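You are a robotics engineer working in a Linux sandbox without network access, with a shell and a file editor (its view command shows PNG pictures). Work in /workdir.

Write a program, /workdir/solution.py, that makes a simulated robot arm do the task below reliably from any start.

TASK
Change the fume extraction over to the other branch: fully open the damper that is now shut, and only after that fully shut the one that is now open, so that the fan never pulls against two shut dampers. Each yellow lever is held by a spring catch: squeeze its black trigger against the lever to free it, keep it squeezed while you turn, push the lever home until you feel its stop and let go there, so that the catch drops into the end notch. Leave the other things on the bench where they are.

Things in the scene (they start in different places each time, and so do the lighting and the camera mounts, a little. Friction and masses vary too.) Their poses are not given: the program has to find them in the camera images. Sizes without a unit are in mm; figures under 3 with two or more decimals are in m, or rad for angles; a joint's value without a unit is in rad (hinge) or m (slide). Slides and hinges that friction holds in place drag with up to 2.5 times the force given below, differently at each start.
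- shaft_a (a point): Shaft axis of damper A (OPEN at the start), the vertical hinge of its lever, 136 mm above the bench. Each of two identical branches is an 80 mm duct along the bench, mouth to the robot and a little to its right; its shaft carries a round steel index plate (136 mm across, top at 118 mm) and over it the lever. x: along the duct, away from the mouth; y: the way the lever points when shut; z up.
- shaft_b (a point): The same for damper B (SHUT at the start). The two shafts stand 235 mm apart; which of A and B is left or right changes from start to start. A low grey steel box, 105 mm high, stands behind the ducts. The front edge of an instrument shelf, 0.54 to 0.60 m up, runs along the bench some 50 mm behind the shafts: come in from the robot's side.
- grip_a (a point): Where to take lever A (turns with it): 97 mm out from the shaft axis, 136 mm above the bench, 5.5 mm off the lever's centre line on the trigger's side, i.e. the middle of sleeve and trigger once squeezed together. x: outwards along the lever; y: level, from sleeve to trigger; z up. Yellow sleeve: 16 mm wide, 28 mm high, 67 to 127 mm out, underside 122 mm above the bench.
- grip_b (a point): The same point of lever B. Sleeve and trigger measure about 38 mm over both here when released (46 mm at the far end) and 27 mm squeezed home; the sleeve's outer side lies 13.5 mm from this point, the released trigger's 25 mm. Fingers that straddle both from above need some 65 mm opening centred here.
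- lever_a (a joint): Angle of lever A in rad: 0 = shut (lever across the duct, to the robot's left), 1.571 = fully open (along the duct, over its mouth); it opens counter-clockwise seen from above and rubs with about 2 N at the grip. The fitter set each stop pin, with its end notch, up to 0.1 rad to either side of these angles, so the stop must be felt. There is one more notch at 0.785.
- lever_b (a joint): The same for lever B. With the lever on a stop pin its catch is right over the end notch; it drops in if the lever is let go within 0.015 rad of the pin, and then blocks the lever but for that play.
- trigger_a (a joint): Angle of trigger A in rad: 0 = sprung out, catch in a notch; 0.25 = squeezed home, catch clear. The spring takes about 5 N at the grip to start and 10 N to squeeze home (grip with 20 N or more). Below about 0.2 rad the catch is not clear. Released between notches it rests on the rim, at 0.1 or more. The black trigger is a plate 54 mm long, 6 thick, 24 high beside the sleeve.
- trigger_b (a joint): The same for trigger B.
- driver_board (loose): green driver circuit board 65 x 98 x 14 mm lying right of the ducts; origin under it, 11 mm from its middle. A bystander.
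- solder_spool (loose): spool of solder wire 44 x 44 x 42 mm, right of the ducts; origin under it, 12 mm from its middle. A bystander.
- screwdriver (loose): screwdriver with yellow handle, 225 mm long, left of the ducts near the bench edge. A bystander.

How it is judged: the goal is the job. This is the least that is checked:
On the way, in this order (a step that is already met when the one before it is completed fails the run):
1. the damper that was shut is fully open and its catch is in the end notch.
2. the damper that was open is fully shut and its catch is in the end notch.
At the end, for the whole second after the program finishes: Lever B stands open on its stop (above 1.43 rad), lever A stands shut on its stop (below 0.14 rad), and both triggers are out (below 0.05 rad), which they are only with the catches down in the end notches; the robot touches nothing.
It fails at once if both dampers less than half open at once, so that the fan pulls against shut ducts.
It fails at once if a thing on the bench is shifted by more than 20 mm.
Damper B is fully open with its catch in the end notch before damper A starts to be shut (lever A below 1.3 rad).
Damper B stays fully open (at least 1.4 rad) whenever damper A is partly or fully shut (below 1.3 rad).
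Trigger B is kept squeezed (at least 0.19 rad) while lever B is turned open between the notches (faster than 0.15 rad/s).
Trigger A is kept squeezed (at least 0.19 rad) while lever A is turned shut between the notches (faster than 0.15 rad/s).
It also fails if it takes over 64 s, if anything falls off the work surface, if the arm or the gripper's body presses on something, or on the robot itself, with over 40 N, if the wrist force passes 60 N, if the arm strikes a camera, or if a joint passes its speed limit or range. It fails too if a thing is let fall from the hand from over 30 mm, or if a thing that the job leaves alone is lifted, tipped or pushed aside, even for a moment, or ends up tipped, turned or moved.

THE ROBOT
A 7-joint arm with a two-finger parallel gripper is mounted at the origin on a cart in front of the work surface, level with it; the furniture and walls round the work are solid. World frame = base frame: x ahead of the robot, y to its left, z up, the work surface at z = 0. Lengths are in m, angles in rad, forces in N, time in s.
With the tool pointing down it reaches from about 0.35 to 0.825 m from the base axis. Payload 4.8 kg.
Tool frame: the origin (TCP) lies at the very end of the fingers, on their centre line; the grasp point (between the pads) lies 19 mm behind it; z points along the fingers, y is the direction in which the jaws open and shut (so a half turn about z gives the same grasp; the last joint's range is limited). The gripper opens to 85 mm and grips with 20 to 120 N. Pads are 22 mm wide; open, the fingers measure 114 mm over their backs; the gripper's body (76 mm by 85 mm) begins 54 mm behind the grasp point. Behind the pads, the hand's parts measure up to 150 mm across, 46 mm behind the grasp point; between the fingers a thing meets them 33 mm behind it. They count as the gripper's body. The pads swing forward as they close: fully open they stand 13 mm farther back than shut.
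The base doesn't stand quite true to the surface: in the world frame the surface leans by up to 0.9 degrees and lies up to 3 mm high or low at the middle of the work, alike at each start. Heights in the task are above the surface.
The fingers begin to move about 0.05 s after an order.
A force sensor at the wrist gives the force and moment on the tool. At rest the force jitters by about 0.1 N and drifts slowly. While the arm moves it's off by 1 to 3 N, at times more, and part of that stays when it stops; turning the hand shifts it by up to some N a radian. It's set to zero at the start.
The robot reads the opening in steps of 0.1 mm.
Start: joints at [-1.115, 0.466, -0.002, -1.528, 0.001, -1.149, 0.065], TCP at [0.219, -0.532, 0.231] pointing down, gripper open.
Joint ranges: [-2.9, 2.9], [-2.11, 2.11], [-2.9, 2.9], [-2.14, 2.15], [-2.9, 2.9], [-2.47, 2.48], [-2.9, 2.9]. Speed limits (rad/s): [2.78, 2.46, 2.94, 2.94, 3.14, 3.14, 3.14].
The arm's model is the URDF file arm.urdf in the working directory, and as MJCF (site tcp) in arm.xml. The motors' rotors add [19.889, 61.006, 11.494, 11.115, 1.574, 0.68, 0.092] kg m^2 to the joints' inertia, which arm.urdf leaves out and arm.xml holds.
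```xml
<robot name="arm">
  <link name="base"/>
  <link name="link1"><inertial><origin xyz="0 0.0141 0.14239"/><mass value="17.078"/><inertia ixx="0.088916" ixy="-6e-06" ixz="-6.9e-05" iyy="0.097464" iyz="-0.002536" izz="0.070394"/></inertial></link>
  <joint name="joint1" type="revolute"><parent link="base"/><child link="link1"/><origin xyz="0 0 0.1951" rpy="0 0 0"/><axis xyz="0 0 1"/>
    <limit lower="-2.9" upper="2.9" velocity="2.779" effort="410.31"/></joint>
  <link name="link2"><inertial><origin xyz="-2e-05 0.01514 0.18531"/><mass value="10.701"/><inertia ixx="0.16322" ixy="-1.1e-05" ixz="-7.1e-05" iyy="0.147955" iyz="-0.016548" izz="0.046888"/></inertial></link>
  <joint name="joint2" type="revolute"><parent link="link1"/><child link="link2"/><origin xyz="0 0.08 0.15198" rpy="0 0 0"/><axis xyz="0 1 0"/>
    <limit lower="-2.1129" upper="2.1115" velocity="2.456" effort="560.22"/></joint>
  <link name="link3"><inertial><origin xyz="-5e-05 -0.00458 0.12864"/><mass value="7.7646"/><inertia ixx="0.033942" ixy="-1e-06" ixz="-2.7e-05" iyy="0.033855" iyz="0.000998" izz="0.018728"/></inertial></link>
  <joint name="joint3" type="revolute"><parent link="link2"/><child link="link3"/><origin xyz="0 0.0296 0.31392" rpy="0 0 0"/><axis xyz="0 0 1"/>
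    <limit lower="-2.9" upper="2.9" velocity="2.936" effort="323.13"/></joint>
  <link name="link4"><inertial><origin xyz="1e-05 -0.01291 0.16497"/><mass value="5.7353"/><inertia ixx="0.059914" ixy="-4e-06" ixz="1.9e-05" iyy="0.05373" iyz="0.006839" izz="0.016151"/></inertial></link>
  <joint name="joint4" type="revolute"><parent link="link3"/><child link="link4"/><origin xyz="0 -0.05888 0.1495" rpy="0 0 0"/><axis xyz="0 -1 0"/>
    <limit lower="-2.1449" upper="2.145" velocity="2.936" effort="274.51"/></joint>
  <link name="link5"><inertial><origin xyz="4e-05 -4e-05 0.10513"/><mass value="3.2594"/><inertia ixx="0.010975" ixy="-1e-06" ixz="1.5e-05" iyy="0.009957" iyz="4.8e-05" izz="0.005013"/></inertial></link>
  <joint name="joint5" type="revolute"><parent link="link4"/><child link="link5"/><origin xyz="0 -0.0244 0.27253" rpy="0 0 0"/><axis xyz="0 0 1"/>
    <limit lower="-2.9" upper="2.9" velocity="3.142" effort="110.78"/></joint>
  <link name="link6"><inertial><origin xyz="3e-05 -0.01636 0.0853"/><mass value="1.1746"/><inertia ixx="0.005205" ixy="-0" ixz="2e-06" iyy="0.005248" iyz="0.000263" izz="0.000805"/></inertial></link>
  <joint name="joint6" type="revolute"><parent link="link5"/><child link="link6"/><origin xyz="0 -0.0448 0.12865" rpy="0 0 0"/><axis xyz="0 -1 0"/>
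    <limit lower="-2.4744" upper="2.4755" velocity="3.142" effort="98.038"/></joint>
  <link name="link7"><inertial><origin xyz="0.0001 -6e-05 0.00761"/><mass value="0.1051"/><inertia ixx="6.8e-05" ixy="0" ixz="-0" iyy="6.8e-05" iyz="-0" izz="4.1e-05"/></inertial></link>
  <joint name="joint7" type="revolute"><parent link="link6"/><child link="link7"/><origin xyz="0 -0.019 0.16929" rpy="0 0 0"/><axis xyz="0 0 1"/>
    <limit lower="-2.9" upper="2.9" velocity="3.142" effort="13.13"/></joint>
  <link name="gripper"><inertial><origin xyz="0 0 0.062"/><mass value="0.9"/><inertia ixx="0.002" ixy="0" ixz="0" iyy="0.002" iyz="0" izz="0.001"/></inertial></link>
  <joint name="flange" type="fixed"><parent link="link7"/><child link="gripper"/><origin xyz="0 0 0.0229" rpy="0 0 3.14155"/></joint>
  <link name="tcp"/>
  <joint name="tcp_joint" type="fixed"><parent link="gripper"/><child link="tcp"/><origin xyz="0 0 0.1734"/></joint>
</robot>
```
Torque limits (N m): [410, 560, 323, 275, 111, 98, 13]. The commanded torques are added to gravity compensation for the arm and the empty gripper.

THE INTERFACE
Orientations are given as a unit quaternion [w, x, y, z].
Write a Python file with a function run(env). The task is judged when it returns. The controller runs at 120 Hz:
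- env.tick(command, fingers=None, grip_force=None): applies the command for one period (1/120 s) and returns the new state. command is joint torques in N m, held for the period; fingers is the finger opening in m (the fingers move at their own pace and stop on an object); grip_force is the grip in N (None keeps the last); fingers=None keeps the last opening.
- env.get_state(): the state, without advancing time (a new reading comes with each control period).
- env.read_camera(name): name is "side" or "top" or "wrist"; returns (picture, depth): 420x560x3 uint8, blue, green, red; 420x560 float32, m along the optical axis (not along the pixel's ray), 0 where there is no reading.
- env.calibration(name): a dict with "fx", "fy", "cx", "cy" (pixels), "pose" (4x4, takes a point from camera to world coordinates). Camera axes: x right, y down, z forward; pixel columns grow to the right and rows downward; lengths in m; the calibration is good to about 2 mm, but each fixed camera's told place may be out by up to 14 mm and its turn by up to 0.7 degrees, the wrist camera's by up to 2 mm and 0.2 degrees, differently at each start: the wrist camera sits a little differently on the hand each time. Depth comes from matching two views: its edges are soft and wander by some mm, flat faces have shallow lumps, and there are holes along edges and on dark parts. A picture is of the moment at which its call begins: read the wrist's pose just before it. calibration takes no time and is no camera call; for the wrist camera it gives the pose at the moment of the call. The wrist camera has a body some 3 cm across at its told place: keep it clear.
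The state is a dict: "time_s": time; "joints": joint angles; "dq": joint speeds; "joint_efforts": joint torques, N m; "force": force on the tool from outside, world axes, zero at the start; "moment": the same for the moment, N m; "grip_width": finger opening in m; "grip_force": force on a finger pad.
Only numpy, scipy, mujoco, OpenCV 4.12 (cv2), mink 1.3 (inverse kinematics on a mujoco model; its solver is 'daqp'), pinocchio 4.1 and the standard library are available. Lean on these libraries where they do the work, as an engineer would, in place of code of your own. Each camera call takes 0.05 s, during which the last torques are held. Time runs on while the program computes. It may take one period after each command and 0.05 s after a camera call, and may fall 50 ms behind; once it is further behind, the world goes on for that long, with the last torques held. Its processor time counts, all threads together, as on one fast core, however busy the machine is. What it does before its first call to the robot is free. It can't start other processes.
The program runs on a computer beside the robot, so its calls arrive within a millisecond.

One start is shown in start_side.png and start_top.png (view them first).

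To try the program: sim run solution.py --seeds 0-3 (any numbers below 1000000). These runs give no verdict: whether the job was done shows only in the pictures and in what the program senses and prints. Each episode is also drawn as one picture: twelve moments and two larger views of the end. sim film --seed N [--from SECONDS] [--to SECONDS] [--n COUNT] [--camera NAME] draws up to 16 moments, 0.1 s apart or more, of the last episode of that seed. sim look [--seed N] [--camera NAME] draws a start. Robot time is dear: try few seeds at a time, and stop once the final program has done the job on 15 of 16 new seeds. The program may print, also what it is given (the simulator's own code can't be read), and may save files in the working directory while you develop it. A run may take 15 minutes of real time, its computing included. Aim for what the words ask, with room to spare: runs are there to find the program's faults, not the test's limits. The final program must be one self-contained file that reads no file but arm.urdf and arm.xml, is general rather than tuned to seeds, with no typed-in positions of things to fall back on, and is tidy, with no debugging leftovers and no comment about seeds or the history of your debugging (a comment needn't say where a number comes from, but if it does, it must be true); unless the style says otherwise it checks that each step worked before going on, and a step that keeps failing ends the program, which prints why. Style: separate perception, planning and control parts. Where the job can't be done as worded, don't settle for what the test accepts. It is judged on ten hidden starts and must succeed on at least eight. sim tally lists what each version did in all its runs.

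View /workdir/start_side.png

View /workdir/start_top.png

```bash
cd /workdir; ls -la; cat arm.xml; sim --help; nproc
```

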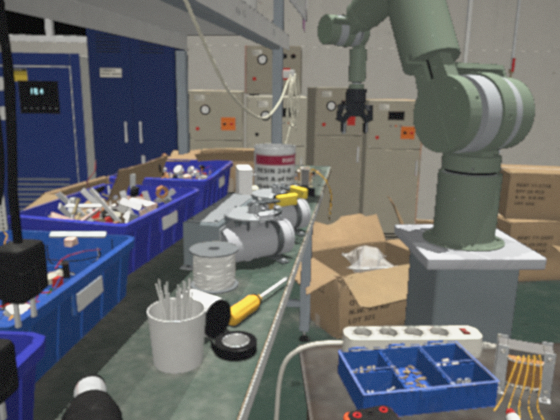

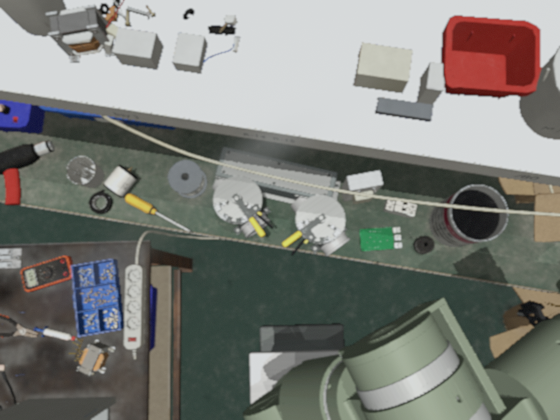

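```text
total 680
drwxr-xr-x  3 agent agent   4096 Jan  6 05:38 .
drwxr-xr-x 23 root  root    4096 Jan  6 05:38 ..
-rw-r--r--  1 agent agent   3493 Jan  1  1970 arm.urdf
-rw-r--r--  1 agent agent   2423 Jan  1  1970 arm.xml
drwxr-xr-x  2 agent agent   4096 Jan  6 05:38 pics
-rw-r--r--  1 agent agent 382744 Jan  1  1970 start_side.png
-rw-r--r--  1 agent agent 287801 Jan  1  1970 start_top.png
<mujoco model="arm">
  <compiler angle="radian" eulerseq="XYZ"/>
  <worldbody>
    <body name="link1" pos="0 0 0.1951" euler="0 0 0">
      <joint name="joint1" axis="0 0 1" range="-2.9 2.9" armature="19.9"/>
      <inertial pos="0 0.0141 0.14239" mass="17.078" fullinertia="0.088916 0.097464 0.070394 -6e-06 -6.9e-05 -0.002536"/>
      <body name="link2" pos="0 0.08 0.15198" euler="0 0 0">
        <joint name="joint2" axis="0 1 0" range="-2.1129 2.1115" armature="61"/>
        <inertial pos="-2e-05 0.01514 0.18531" mass="10.701" fullinertia="0.16322 0.147955 0.046888 -1.1e-05 -7.1e-05 -0.016548"/>
        <body name="link3" pos="0 0.0296 0.31392" euler="0 0 0">
          <joint name="joint3" axis="0 0 1" range="-2.9 2.9" armature="11.5"/>
          <inertial pos="-5e-05 -0.00458 0.12864" mass="7.7646" fullinertia="0.033942 0.033855 0.018728 -1e-06 -2.7e-05 0.000998"/>
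          <body name="link4" pos="0 -0.05888 0.1495" euler="0 0 0">
            <joint name="joint4" axis="0 -1 0" range="-2.1449 2.145" armature="11.1"/>
            <inertial pos="1e-05 -0.01291 0.16497" mass="5.7353" fullinertia="0.059914 0.05373 0.016151 -4e-06 1.9e-05 0.006839"/>
            <body name="link5" pos="0 -0.0244 0.27253" euler="0 0 0">
              <joint name="joint5" axis="0 0 1" range="-2.9 2.9" armature="1.57"/>
              <inertial pos="4e-05 -4e-05 0.10513" mass="3.2594" fullinertia="0.010975 0.009957 0.005013 -1e-06 1.5e-05 4.8e-05"/>
              <body name="link6" pos="0 -0.0448 0.12865" euler="0 0 0">
                <joint name="joint6" axis="0 -1 0" range="-2.4744 2.4755" armature="0.68"/>
                <inertial pos="3e-05 -0.01636 0.0853" mass="1.1746" fullinertia="0.005205 0.005248 0.000805 -0 2e-06 0.000263"/>
                <body name="link7" pos="0 -0.019 0.16929" euler="0 0 0">
                  <joint name="joint7" axis="0 0 1" range="-2.9 2.9" armature="0.0923"/>
                  <inertial pos="0.0001 -6e-05 0.00761" mass="0.1051" fullinertia="6.8e-05 6.8e-05 4.1e-05 0 -0 -0"/>
                  <body name="gripper" pos="0 0 0.0229" euler="0 0 3.14155">
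                    <inertial pos="0 0 0.062" mass="0.9" diaginertia="0.002 0.002 0.001"/>
                    <site name="tcp" pos="0 0 0.1734"/>
                  </body>
                </body>
              </body>
            </body>
          </body>
        </body>
      </body>
    </body>
  </worldbody>
</mujoco>usage: sim [-h] {run,look,film,tally} ...

positional arguments:
  {run,look,film,tally}

options:
  -h, --help            show this help message and exit
4
```

```bash
cd /workdir; for c in run look film tally; do sim $c --help; done; python3 -c "
import cv2
a=cv2.imread('start_top.png');print(a.shape)
cv2.imwrite('pics/z.png',cv2.resize(a[130:290,180:400],None,fx=5,fy=5,interpolation=cv2.INTER_CUBIC))
a=cv2.imread('start_side.png')
cv2.imwrite('pics/z2.png',cv2.resize(a[60:290,160:400],None,fx=4,fy=4,interpolation=cv2.INTER_CUBIC))"; sim look --seed 1 --camera wrist; python3 -c "import matplotlib"
```

View /workdir/pics/z.png

View /workdir/pics/z2.png

```text
usage: sim run [-h] [--seeds SEEDS] [--film] program

positional arguments:
  program

options:
  -h, --help     show this help message and exit
  --seeds SEEDS
  --film
usage: sim look [-h] [--seed SEED] [--camera CAMERA]

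options:
  -h, --help       show this help message and exit
  --seed SEED
  --camera CAMERA
usage: sim film [-h] [--seed SEED] [--from START] [--to STOP] [--n N]
                [--camera CAMERA]

options:
  -h, --help       show this help message and exit
  --seed SEED
  --from START
  --to STOP
  --n N
  --camera CAMERA
usage: sim tally [-h] [program]

positional arguments:
  program

options:
  -h, --help  show this help message and exit
(420, 560, 3)
picture: /workdir/pics/look_1.png
Traceback (most recent call last):
  File "<string>", line 1, in <module>
    import matplotlib
ModuleNotFoundError: No module named 'matplotlib'
```

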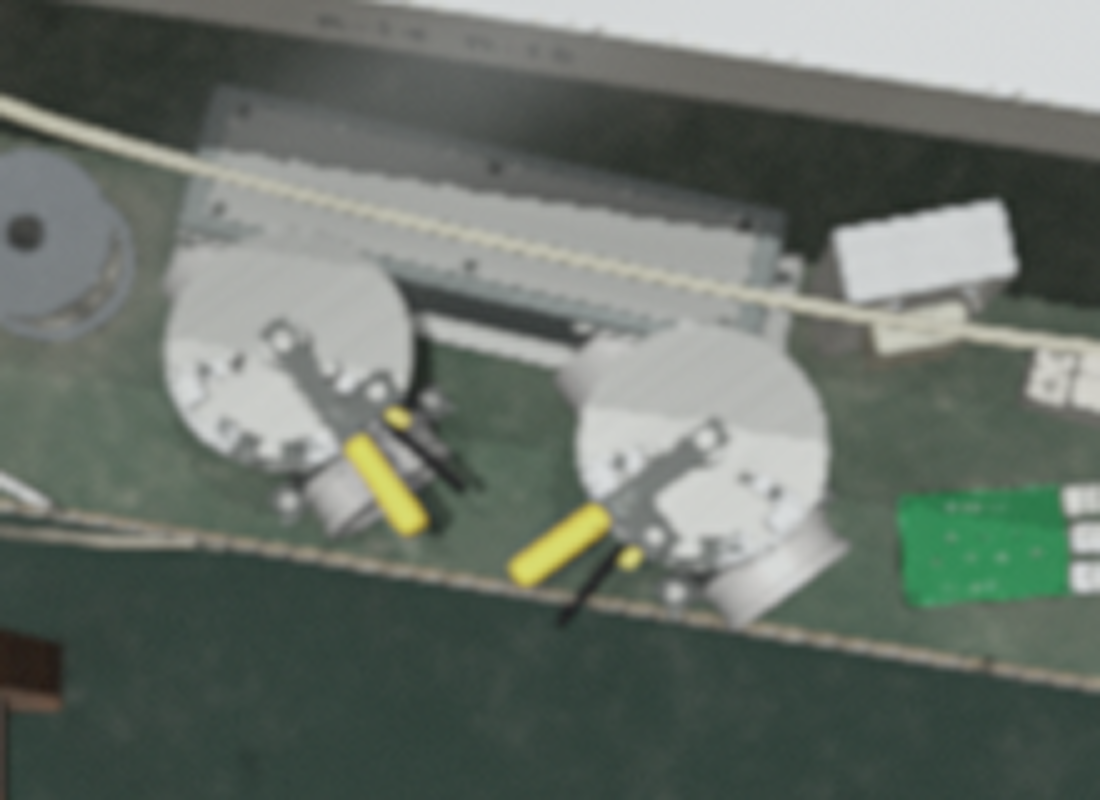

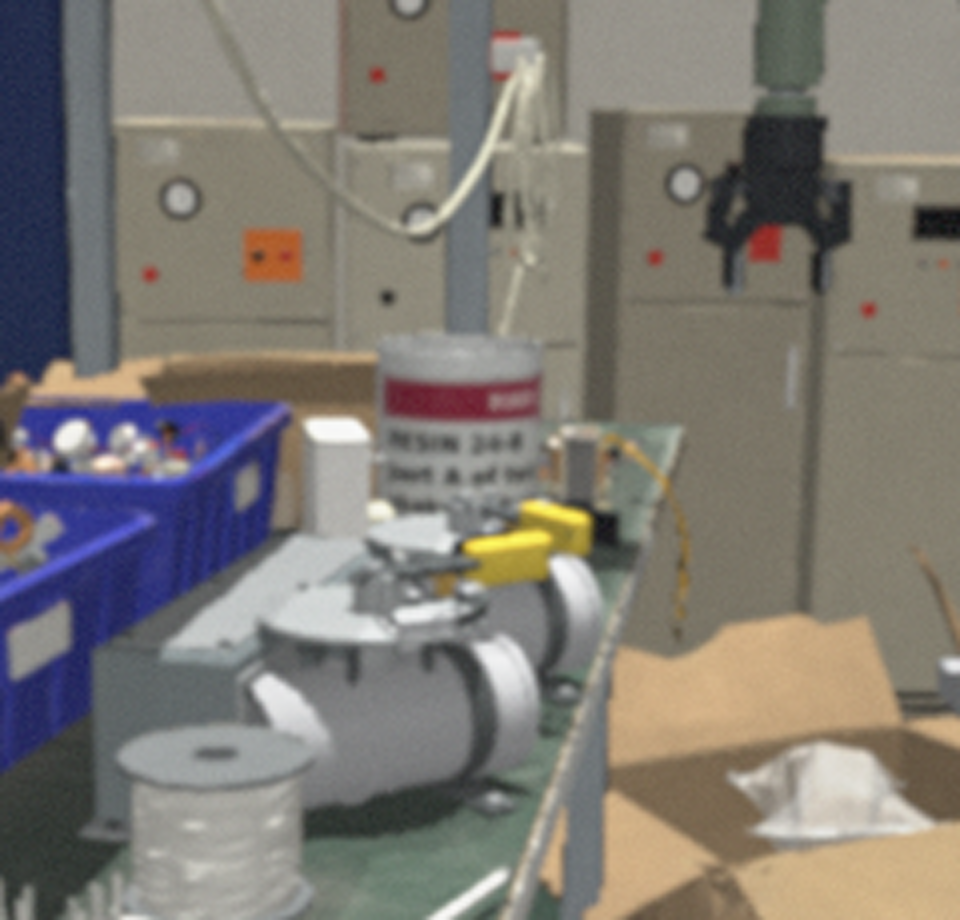

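```bash
cd /workdir; mkdir -p data; cat > probe0.py <<'E'
import numpy as np, pickle, time
def run(env):
    out={'s':env.get_state()}
    for n in ('top','side','wrist'):
        c=env.calibration(n); p,d=env.read_camera(n); out[n]=(p,d,c); print(n,c)
        env.tick(np.zeros(7))
    print(out['s'])
    pickle.dump(out,open('data/p0_%d.pkl'%int(time.time()*1000),'wb'))
E
sim run probe0.py --seeds 0-2; ls data pics
```

View /workdir/pics/look_1.png

```text
seed 0: ran (1.47 s)
  peaks (forces smoothed over 0.04 s; joint_speed as a share of its limit): {'wrist_N': 0.03, 'joint_speed': 0.0}
  printed:
    top {'fx': 481.1720761142122, 'fy': 481.1720761142122, 'cx': 286.2501110858313, 'cy': 209.500638734788, 'pose': array([[-0.00307413, -0.99294183,  0.11856256,  0.38185347],
           [-0.99997185,  0.00386382,  0.00643127,  0.04974897],
           [-0.00684398, -0.11853946, -0.99292576,  1.41532436],
           [ 0.        ,  0.        ,  0.        ,  1.        ]])}
    side {'fx': 505.9402132362539, 'fy': 505.9402132362539, 'cx': 280.80145810179243, 'cy': 204.31203386638802, 'pose': array([[-9.99853412e-01,  7.76168249e-04, -1.71041783e-02,
             5.41690015e-01],
           [ 1.68840153e-02,  2.10599310e-01, -9.77426652e-01,
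             1.33439726e+00],
           [ 2.84348062e-03, -9.77572160e-01, -2.10581543e-01,
             3.79500609e-01],
           [ 0.00000000e+00,  0.00000000e+00,  0.00000000e+00,
             1.00000000e+00]])}
    wrist {'fx': 467.7112177919211, 'fy': 467.7112177919211, 'cx': 273.69964064992405, 'cy': 206.59897687681348, 'pose': array([[-9.25105542e-01, -3.65089993e-01, -1.04350534e-01,
             2.60203376e-01],
           [-3.79710040e-01,  8.89377652e-01,  2.54612801e-01,
            -5.89018557e-01],
           [-1.49552851e-04,  2.75166659e-01, -9.61396530e-01,
             3.73144977e-01],
           [ 0.00000000e+00,  0.00000000e+00,  0.00000000e+00,
             1.00000000e+00]])}
    {'time_s': 0.0, 'joints': array([-1.11460907e+00,  4.66205519e-01, -1.51976774e-03, -1.52819215e+00,
            8.60944390e-04, -1.14871871e+00,  6.46118787e-02]), 'dq': array([-1.37042246e-03, -5.68123263e-04, -1.12951799e-03, -4.47966729e-05,
            6.43220186e-04,  2.09973204e-03,  2.08523802e-04]), 'joint_efforts': array([ 1.53491471e-01, -7.29452823e+01, -4.28762330e+00,  2.74526971e+01,
           -1.20677594e+00,  3.57784054e-02,  1.57102008e-02]), 'force': array([0., 0., 0.]), 'moment': array([-0.0040353 , -0.00261018, -0.00606973]), 'grip_force': 0.0, 'grip_width': 0.08544}
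seed 1: ran (1.47 s)
  peaks (forces smoothed over 0.04 s; joint_speed as a share of its limit): {'wrist_N': 0.03, 'joint_speed': 0.0}
  printed:
    top {'fx': 481.1720761142122, 'fy': 481.1720761142122, 'cx': 286.2501110858313, 'cy': 209.500638734788, 'pose': array([[-0.01897507, -0.99531424,  0.09481301,  0.37162041],
           [-0.99978222,  0.01971277,  0.00684994,  0.04216703],
           [-0.00868687, -0.09466238, -0.99547153,  1.40453432],
           [ 0.        ,  0.        ,  0.        ,  1.        ]])}
    side {'fx': 505.9402132362539, 'fy': 505.9402132362539, 'cx': 280.80145810179243, 'cy': 204.31203386638802, 'pose': array([[-0.99934088,  0.00280761, -0.03619273,  0.55975184],
           [ 0.03587996,  0.22788559, -0.97302661,  1.3383595 ],
           [ 0.00551592, -0.97368387, -0.22783612,  0.40350705],
           [ 0.        ,  0.        ,  0.        ,  1.        ]])}
    wrist {'fx': 467.7112177919211, 'fy': 467.7112177919211, 'cx': 273.69964064992405, 'cy': 206.59897687681348, 'pose': array([[-9.25105542e-01, -3.65089993e-01, -1.04350534e-01,
             2.60203314e-01],
           [-3.79710040e-01,  8.89377652e-01,  2.54612801e-01,
            -5.89018601e-01],
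           [-1.49552851e-04,  2.75166659e-01, -9.61396530e-01,
             3.73145830e-01],
           [ 0.00000000e+00,  0.00000000e+00,  0.00000000e+00,
             1.00000000e+00]])}
    {'time_s': 0.0, 'joints': array([-1.11460133e+00,  4.66212613e-01, -1.53056324e-03, -1.52819985e+00,
            8.63131124e-04, -1.14869823e+00,  6.45965780e-02]), 'dq': array([-1.17134404e-03, -6.25353695e-05,  1.46784658e-03,  1.13294146e-03,
            8.14110439e-04,  1.06635965e-03,  5.98554703e-04]), 'joint_efforts': array([ 1.55777887e-01, -7.29282692e+01, -4.27944448e+00,  2.74729493e+01,
           -1.19162088e+00,  4.23126292e-02,  1.54438214e-02]), 'force': array([0., 0., 0.]), 'moment': array([ 0.00598967, -0.01370408,  0.00405449]), 'grip_force': 0.0, 'grip_width': 0.08544}
seed 2: ran (1.47 s)
  peaks (forces smoothed over 0.04 s; joint_speed as a share of its limit): {'wrist_N': 0.03, 'joint_speed': 0.0}
  printed:
    top {'fx': 481.1720761142122, 'fy': 481.1720761142122, 'cx': 286.2501110858313, 'cy': 209.500638734788, 'pose': array([[-0.03062167, -0.99243956,  0.11885299,  0.36530771],
           [-0.99939303,  0.03237616,  0.01285873,  0.03050629],
           [-0.01660952, -0.1183871 , -0.9928286 ,  1.44231615],
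           [ 0.        ,  0.        ,  0.        ,  1.        ]])}
    side {'fx': 505.9402132362539, 'fy': 505.9402132362539, 'cx': 280.80145810179243, 'cy': 204.31203386638802, 'pose': array([[-0.99962922,  0.02152021, -0.01668244,  0.56700648],
           [ 0.02106907,  0.2232088 , -0.97454293,  1.33826427],
           [-0.0172487 , -0.97453307, -0.22357945,  0.39993077],
           [ 0.        ,  0.        ,  0.        ,  1.        ]])}
    wrist {'fx': 467.7112177919211, 'fy': 467.7112177919211, 'cx': 273.69964064992405, 'cy': 206.59897687681348, 'pose': array([[-9.25105542e-01, -3.65089993e-01, -1.04350534e-01,
             2.60201666e-01],
           [-3.79710040e-01,  8.89377652e-01,  2.54612801e-01,
            -5.89018109e-01],
           [-1.49552851e-04,  2.75166659e-01, -9.61396530e-01,
             3.73147437e-01],
           [ 0.00000000e+00,  0.00000000e+00,  0.00000000e+00,
             1.00000000e+00]])}
    {'time_s': 0.0, 'joints': array([-1.11459091e+00,  4.66212878e-01, -1.52558455e-03, -1.52819287e+00,
            8.54709113e-04, -1.14869202e+00,  6.46017369e-02]), 'dq': array([ 0.00083962,  0.00048064,  0.00081382, -0.00103729,  0.00064605,
            0.00037172,  0.00017773]), 'joint_efforts': array([ 1.53184549e-01, -7.29438853e+01, -4.30487191e+00,  2.74525115e+01,
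           -1.20211501e+00,  3.69330605e-02, -2.69216092e-03]), 'force': array([0., 0., 0.]), 'moment': array([ 0.00150848,  0.00786982, -0.0042862 ]), 'grip_force': 0.0, 'grip_width': 0.08544}
seed 0 drawn, picture: /workdir/pics/film_3_0.png
seed 1 drawn, picture: /workdir/pics/film_3_1.png
seed 2 drawn, picture: /workdir/pics/film_3_2.png
3 run
data:
p0_1799213969331.pkl
p0_1799213970165.pkl
p0_1799213970203.pkl

pics:
film_3_0.png
film_3_1.png
film_3_2.png
look_1.png
z.png
z2.png
```

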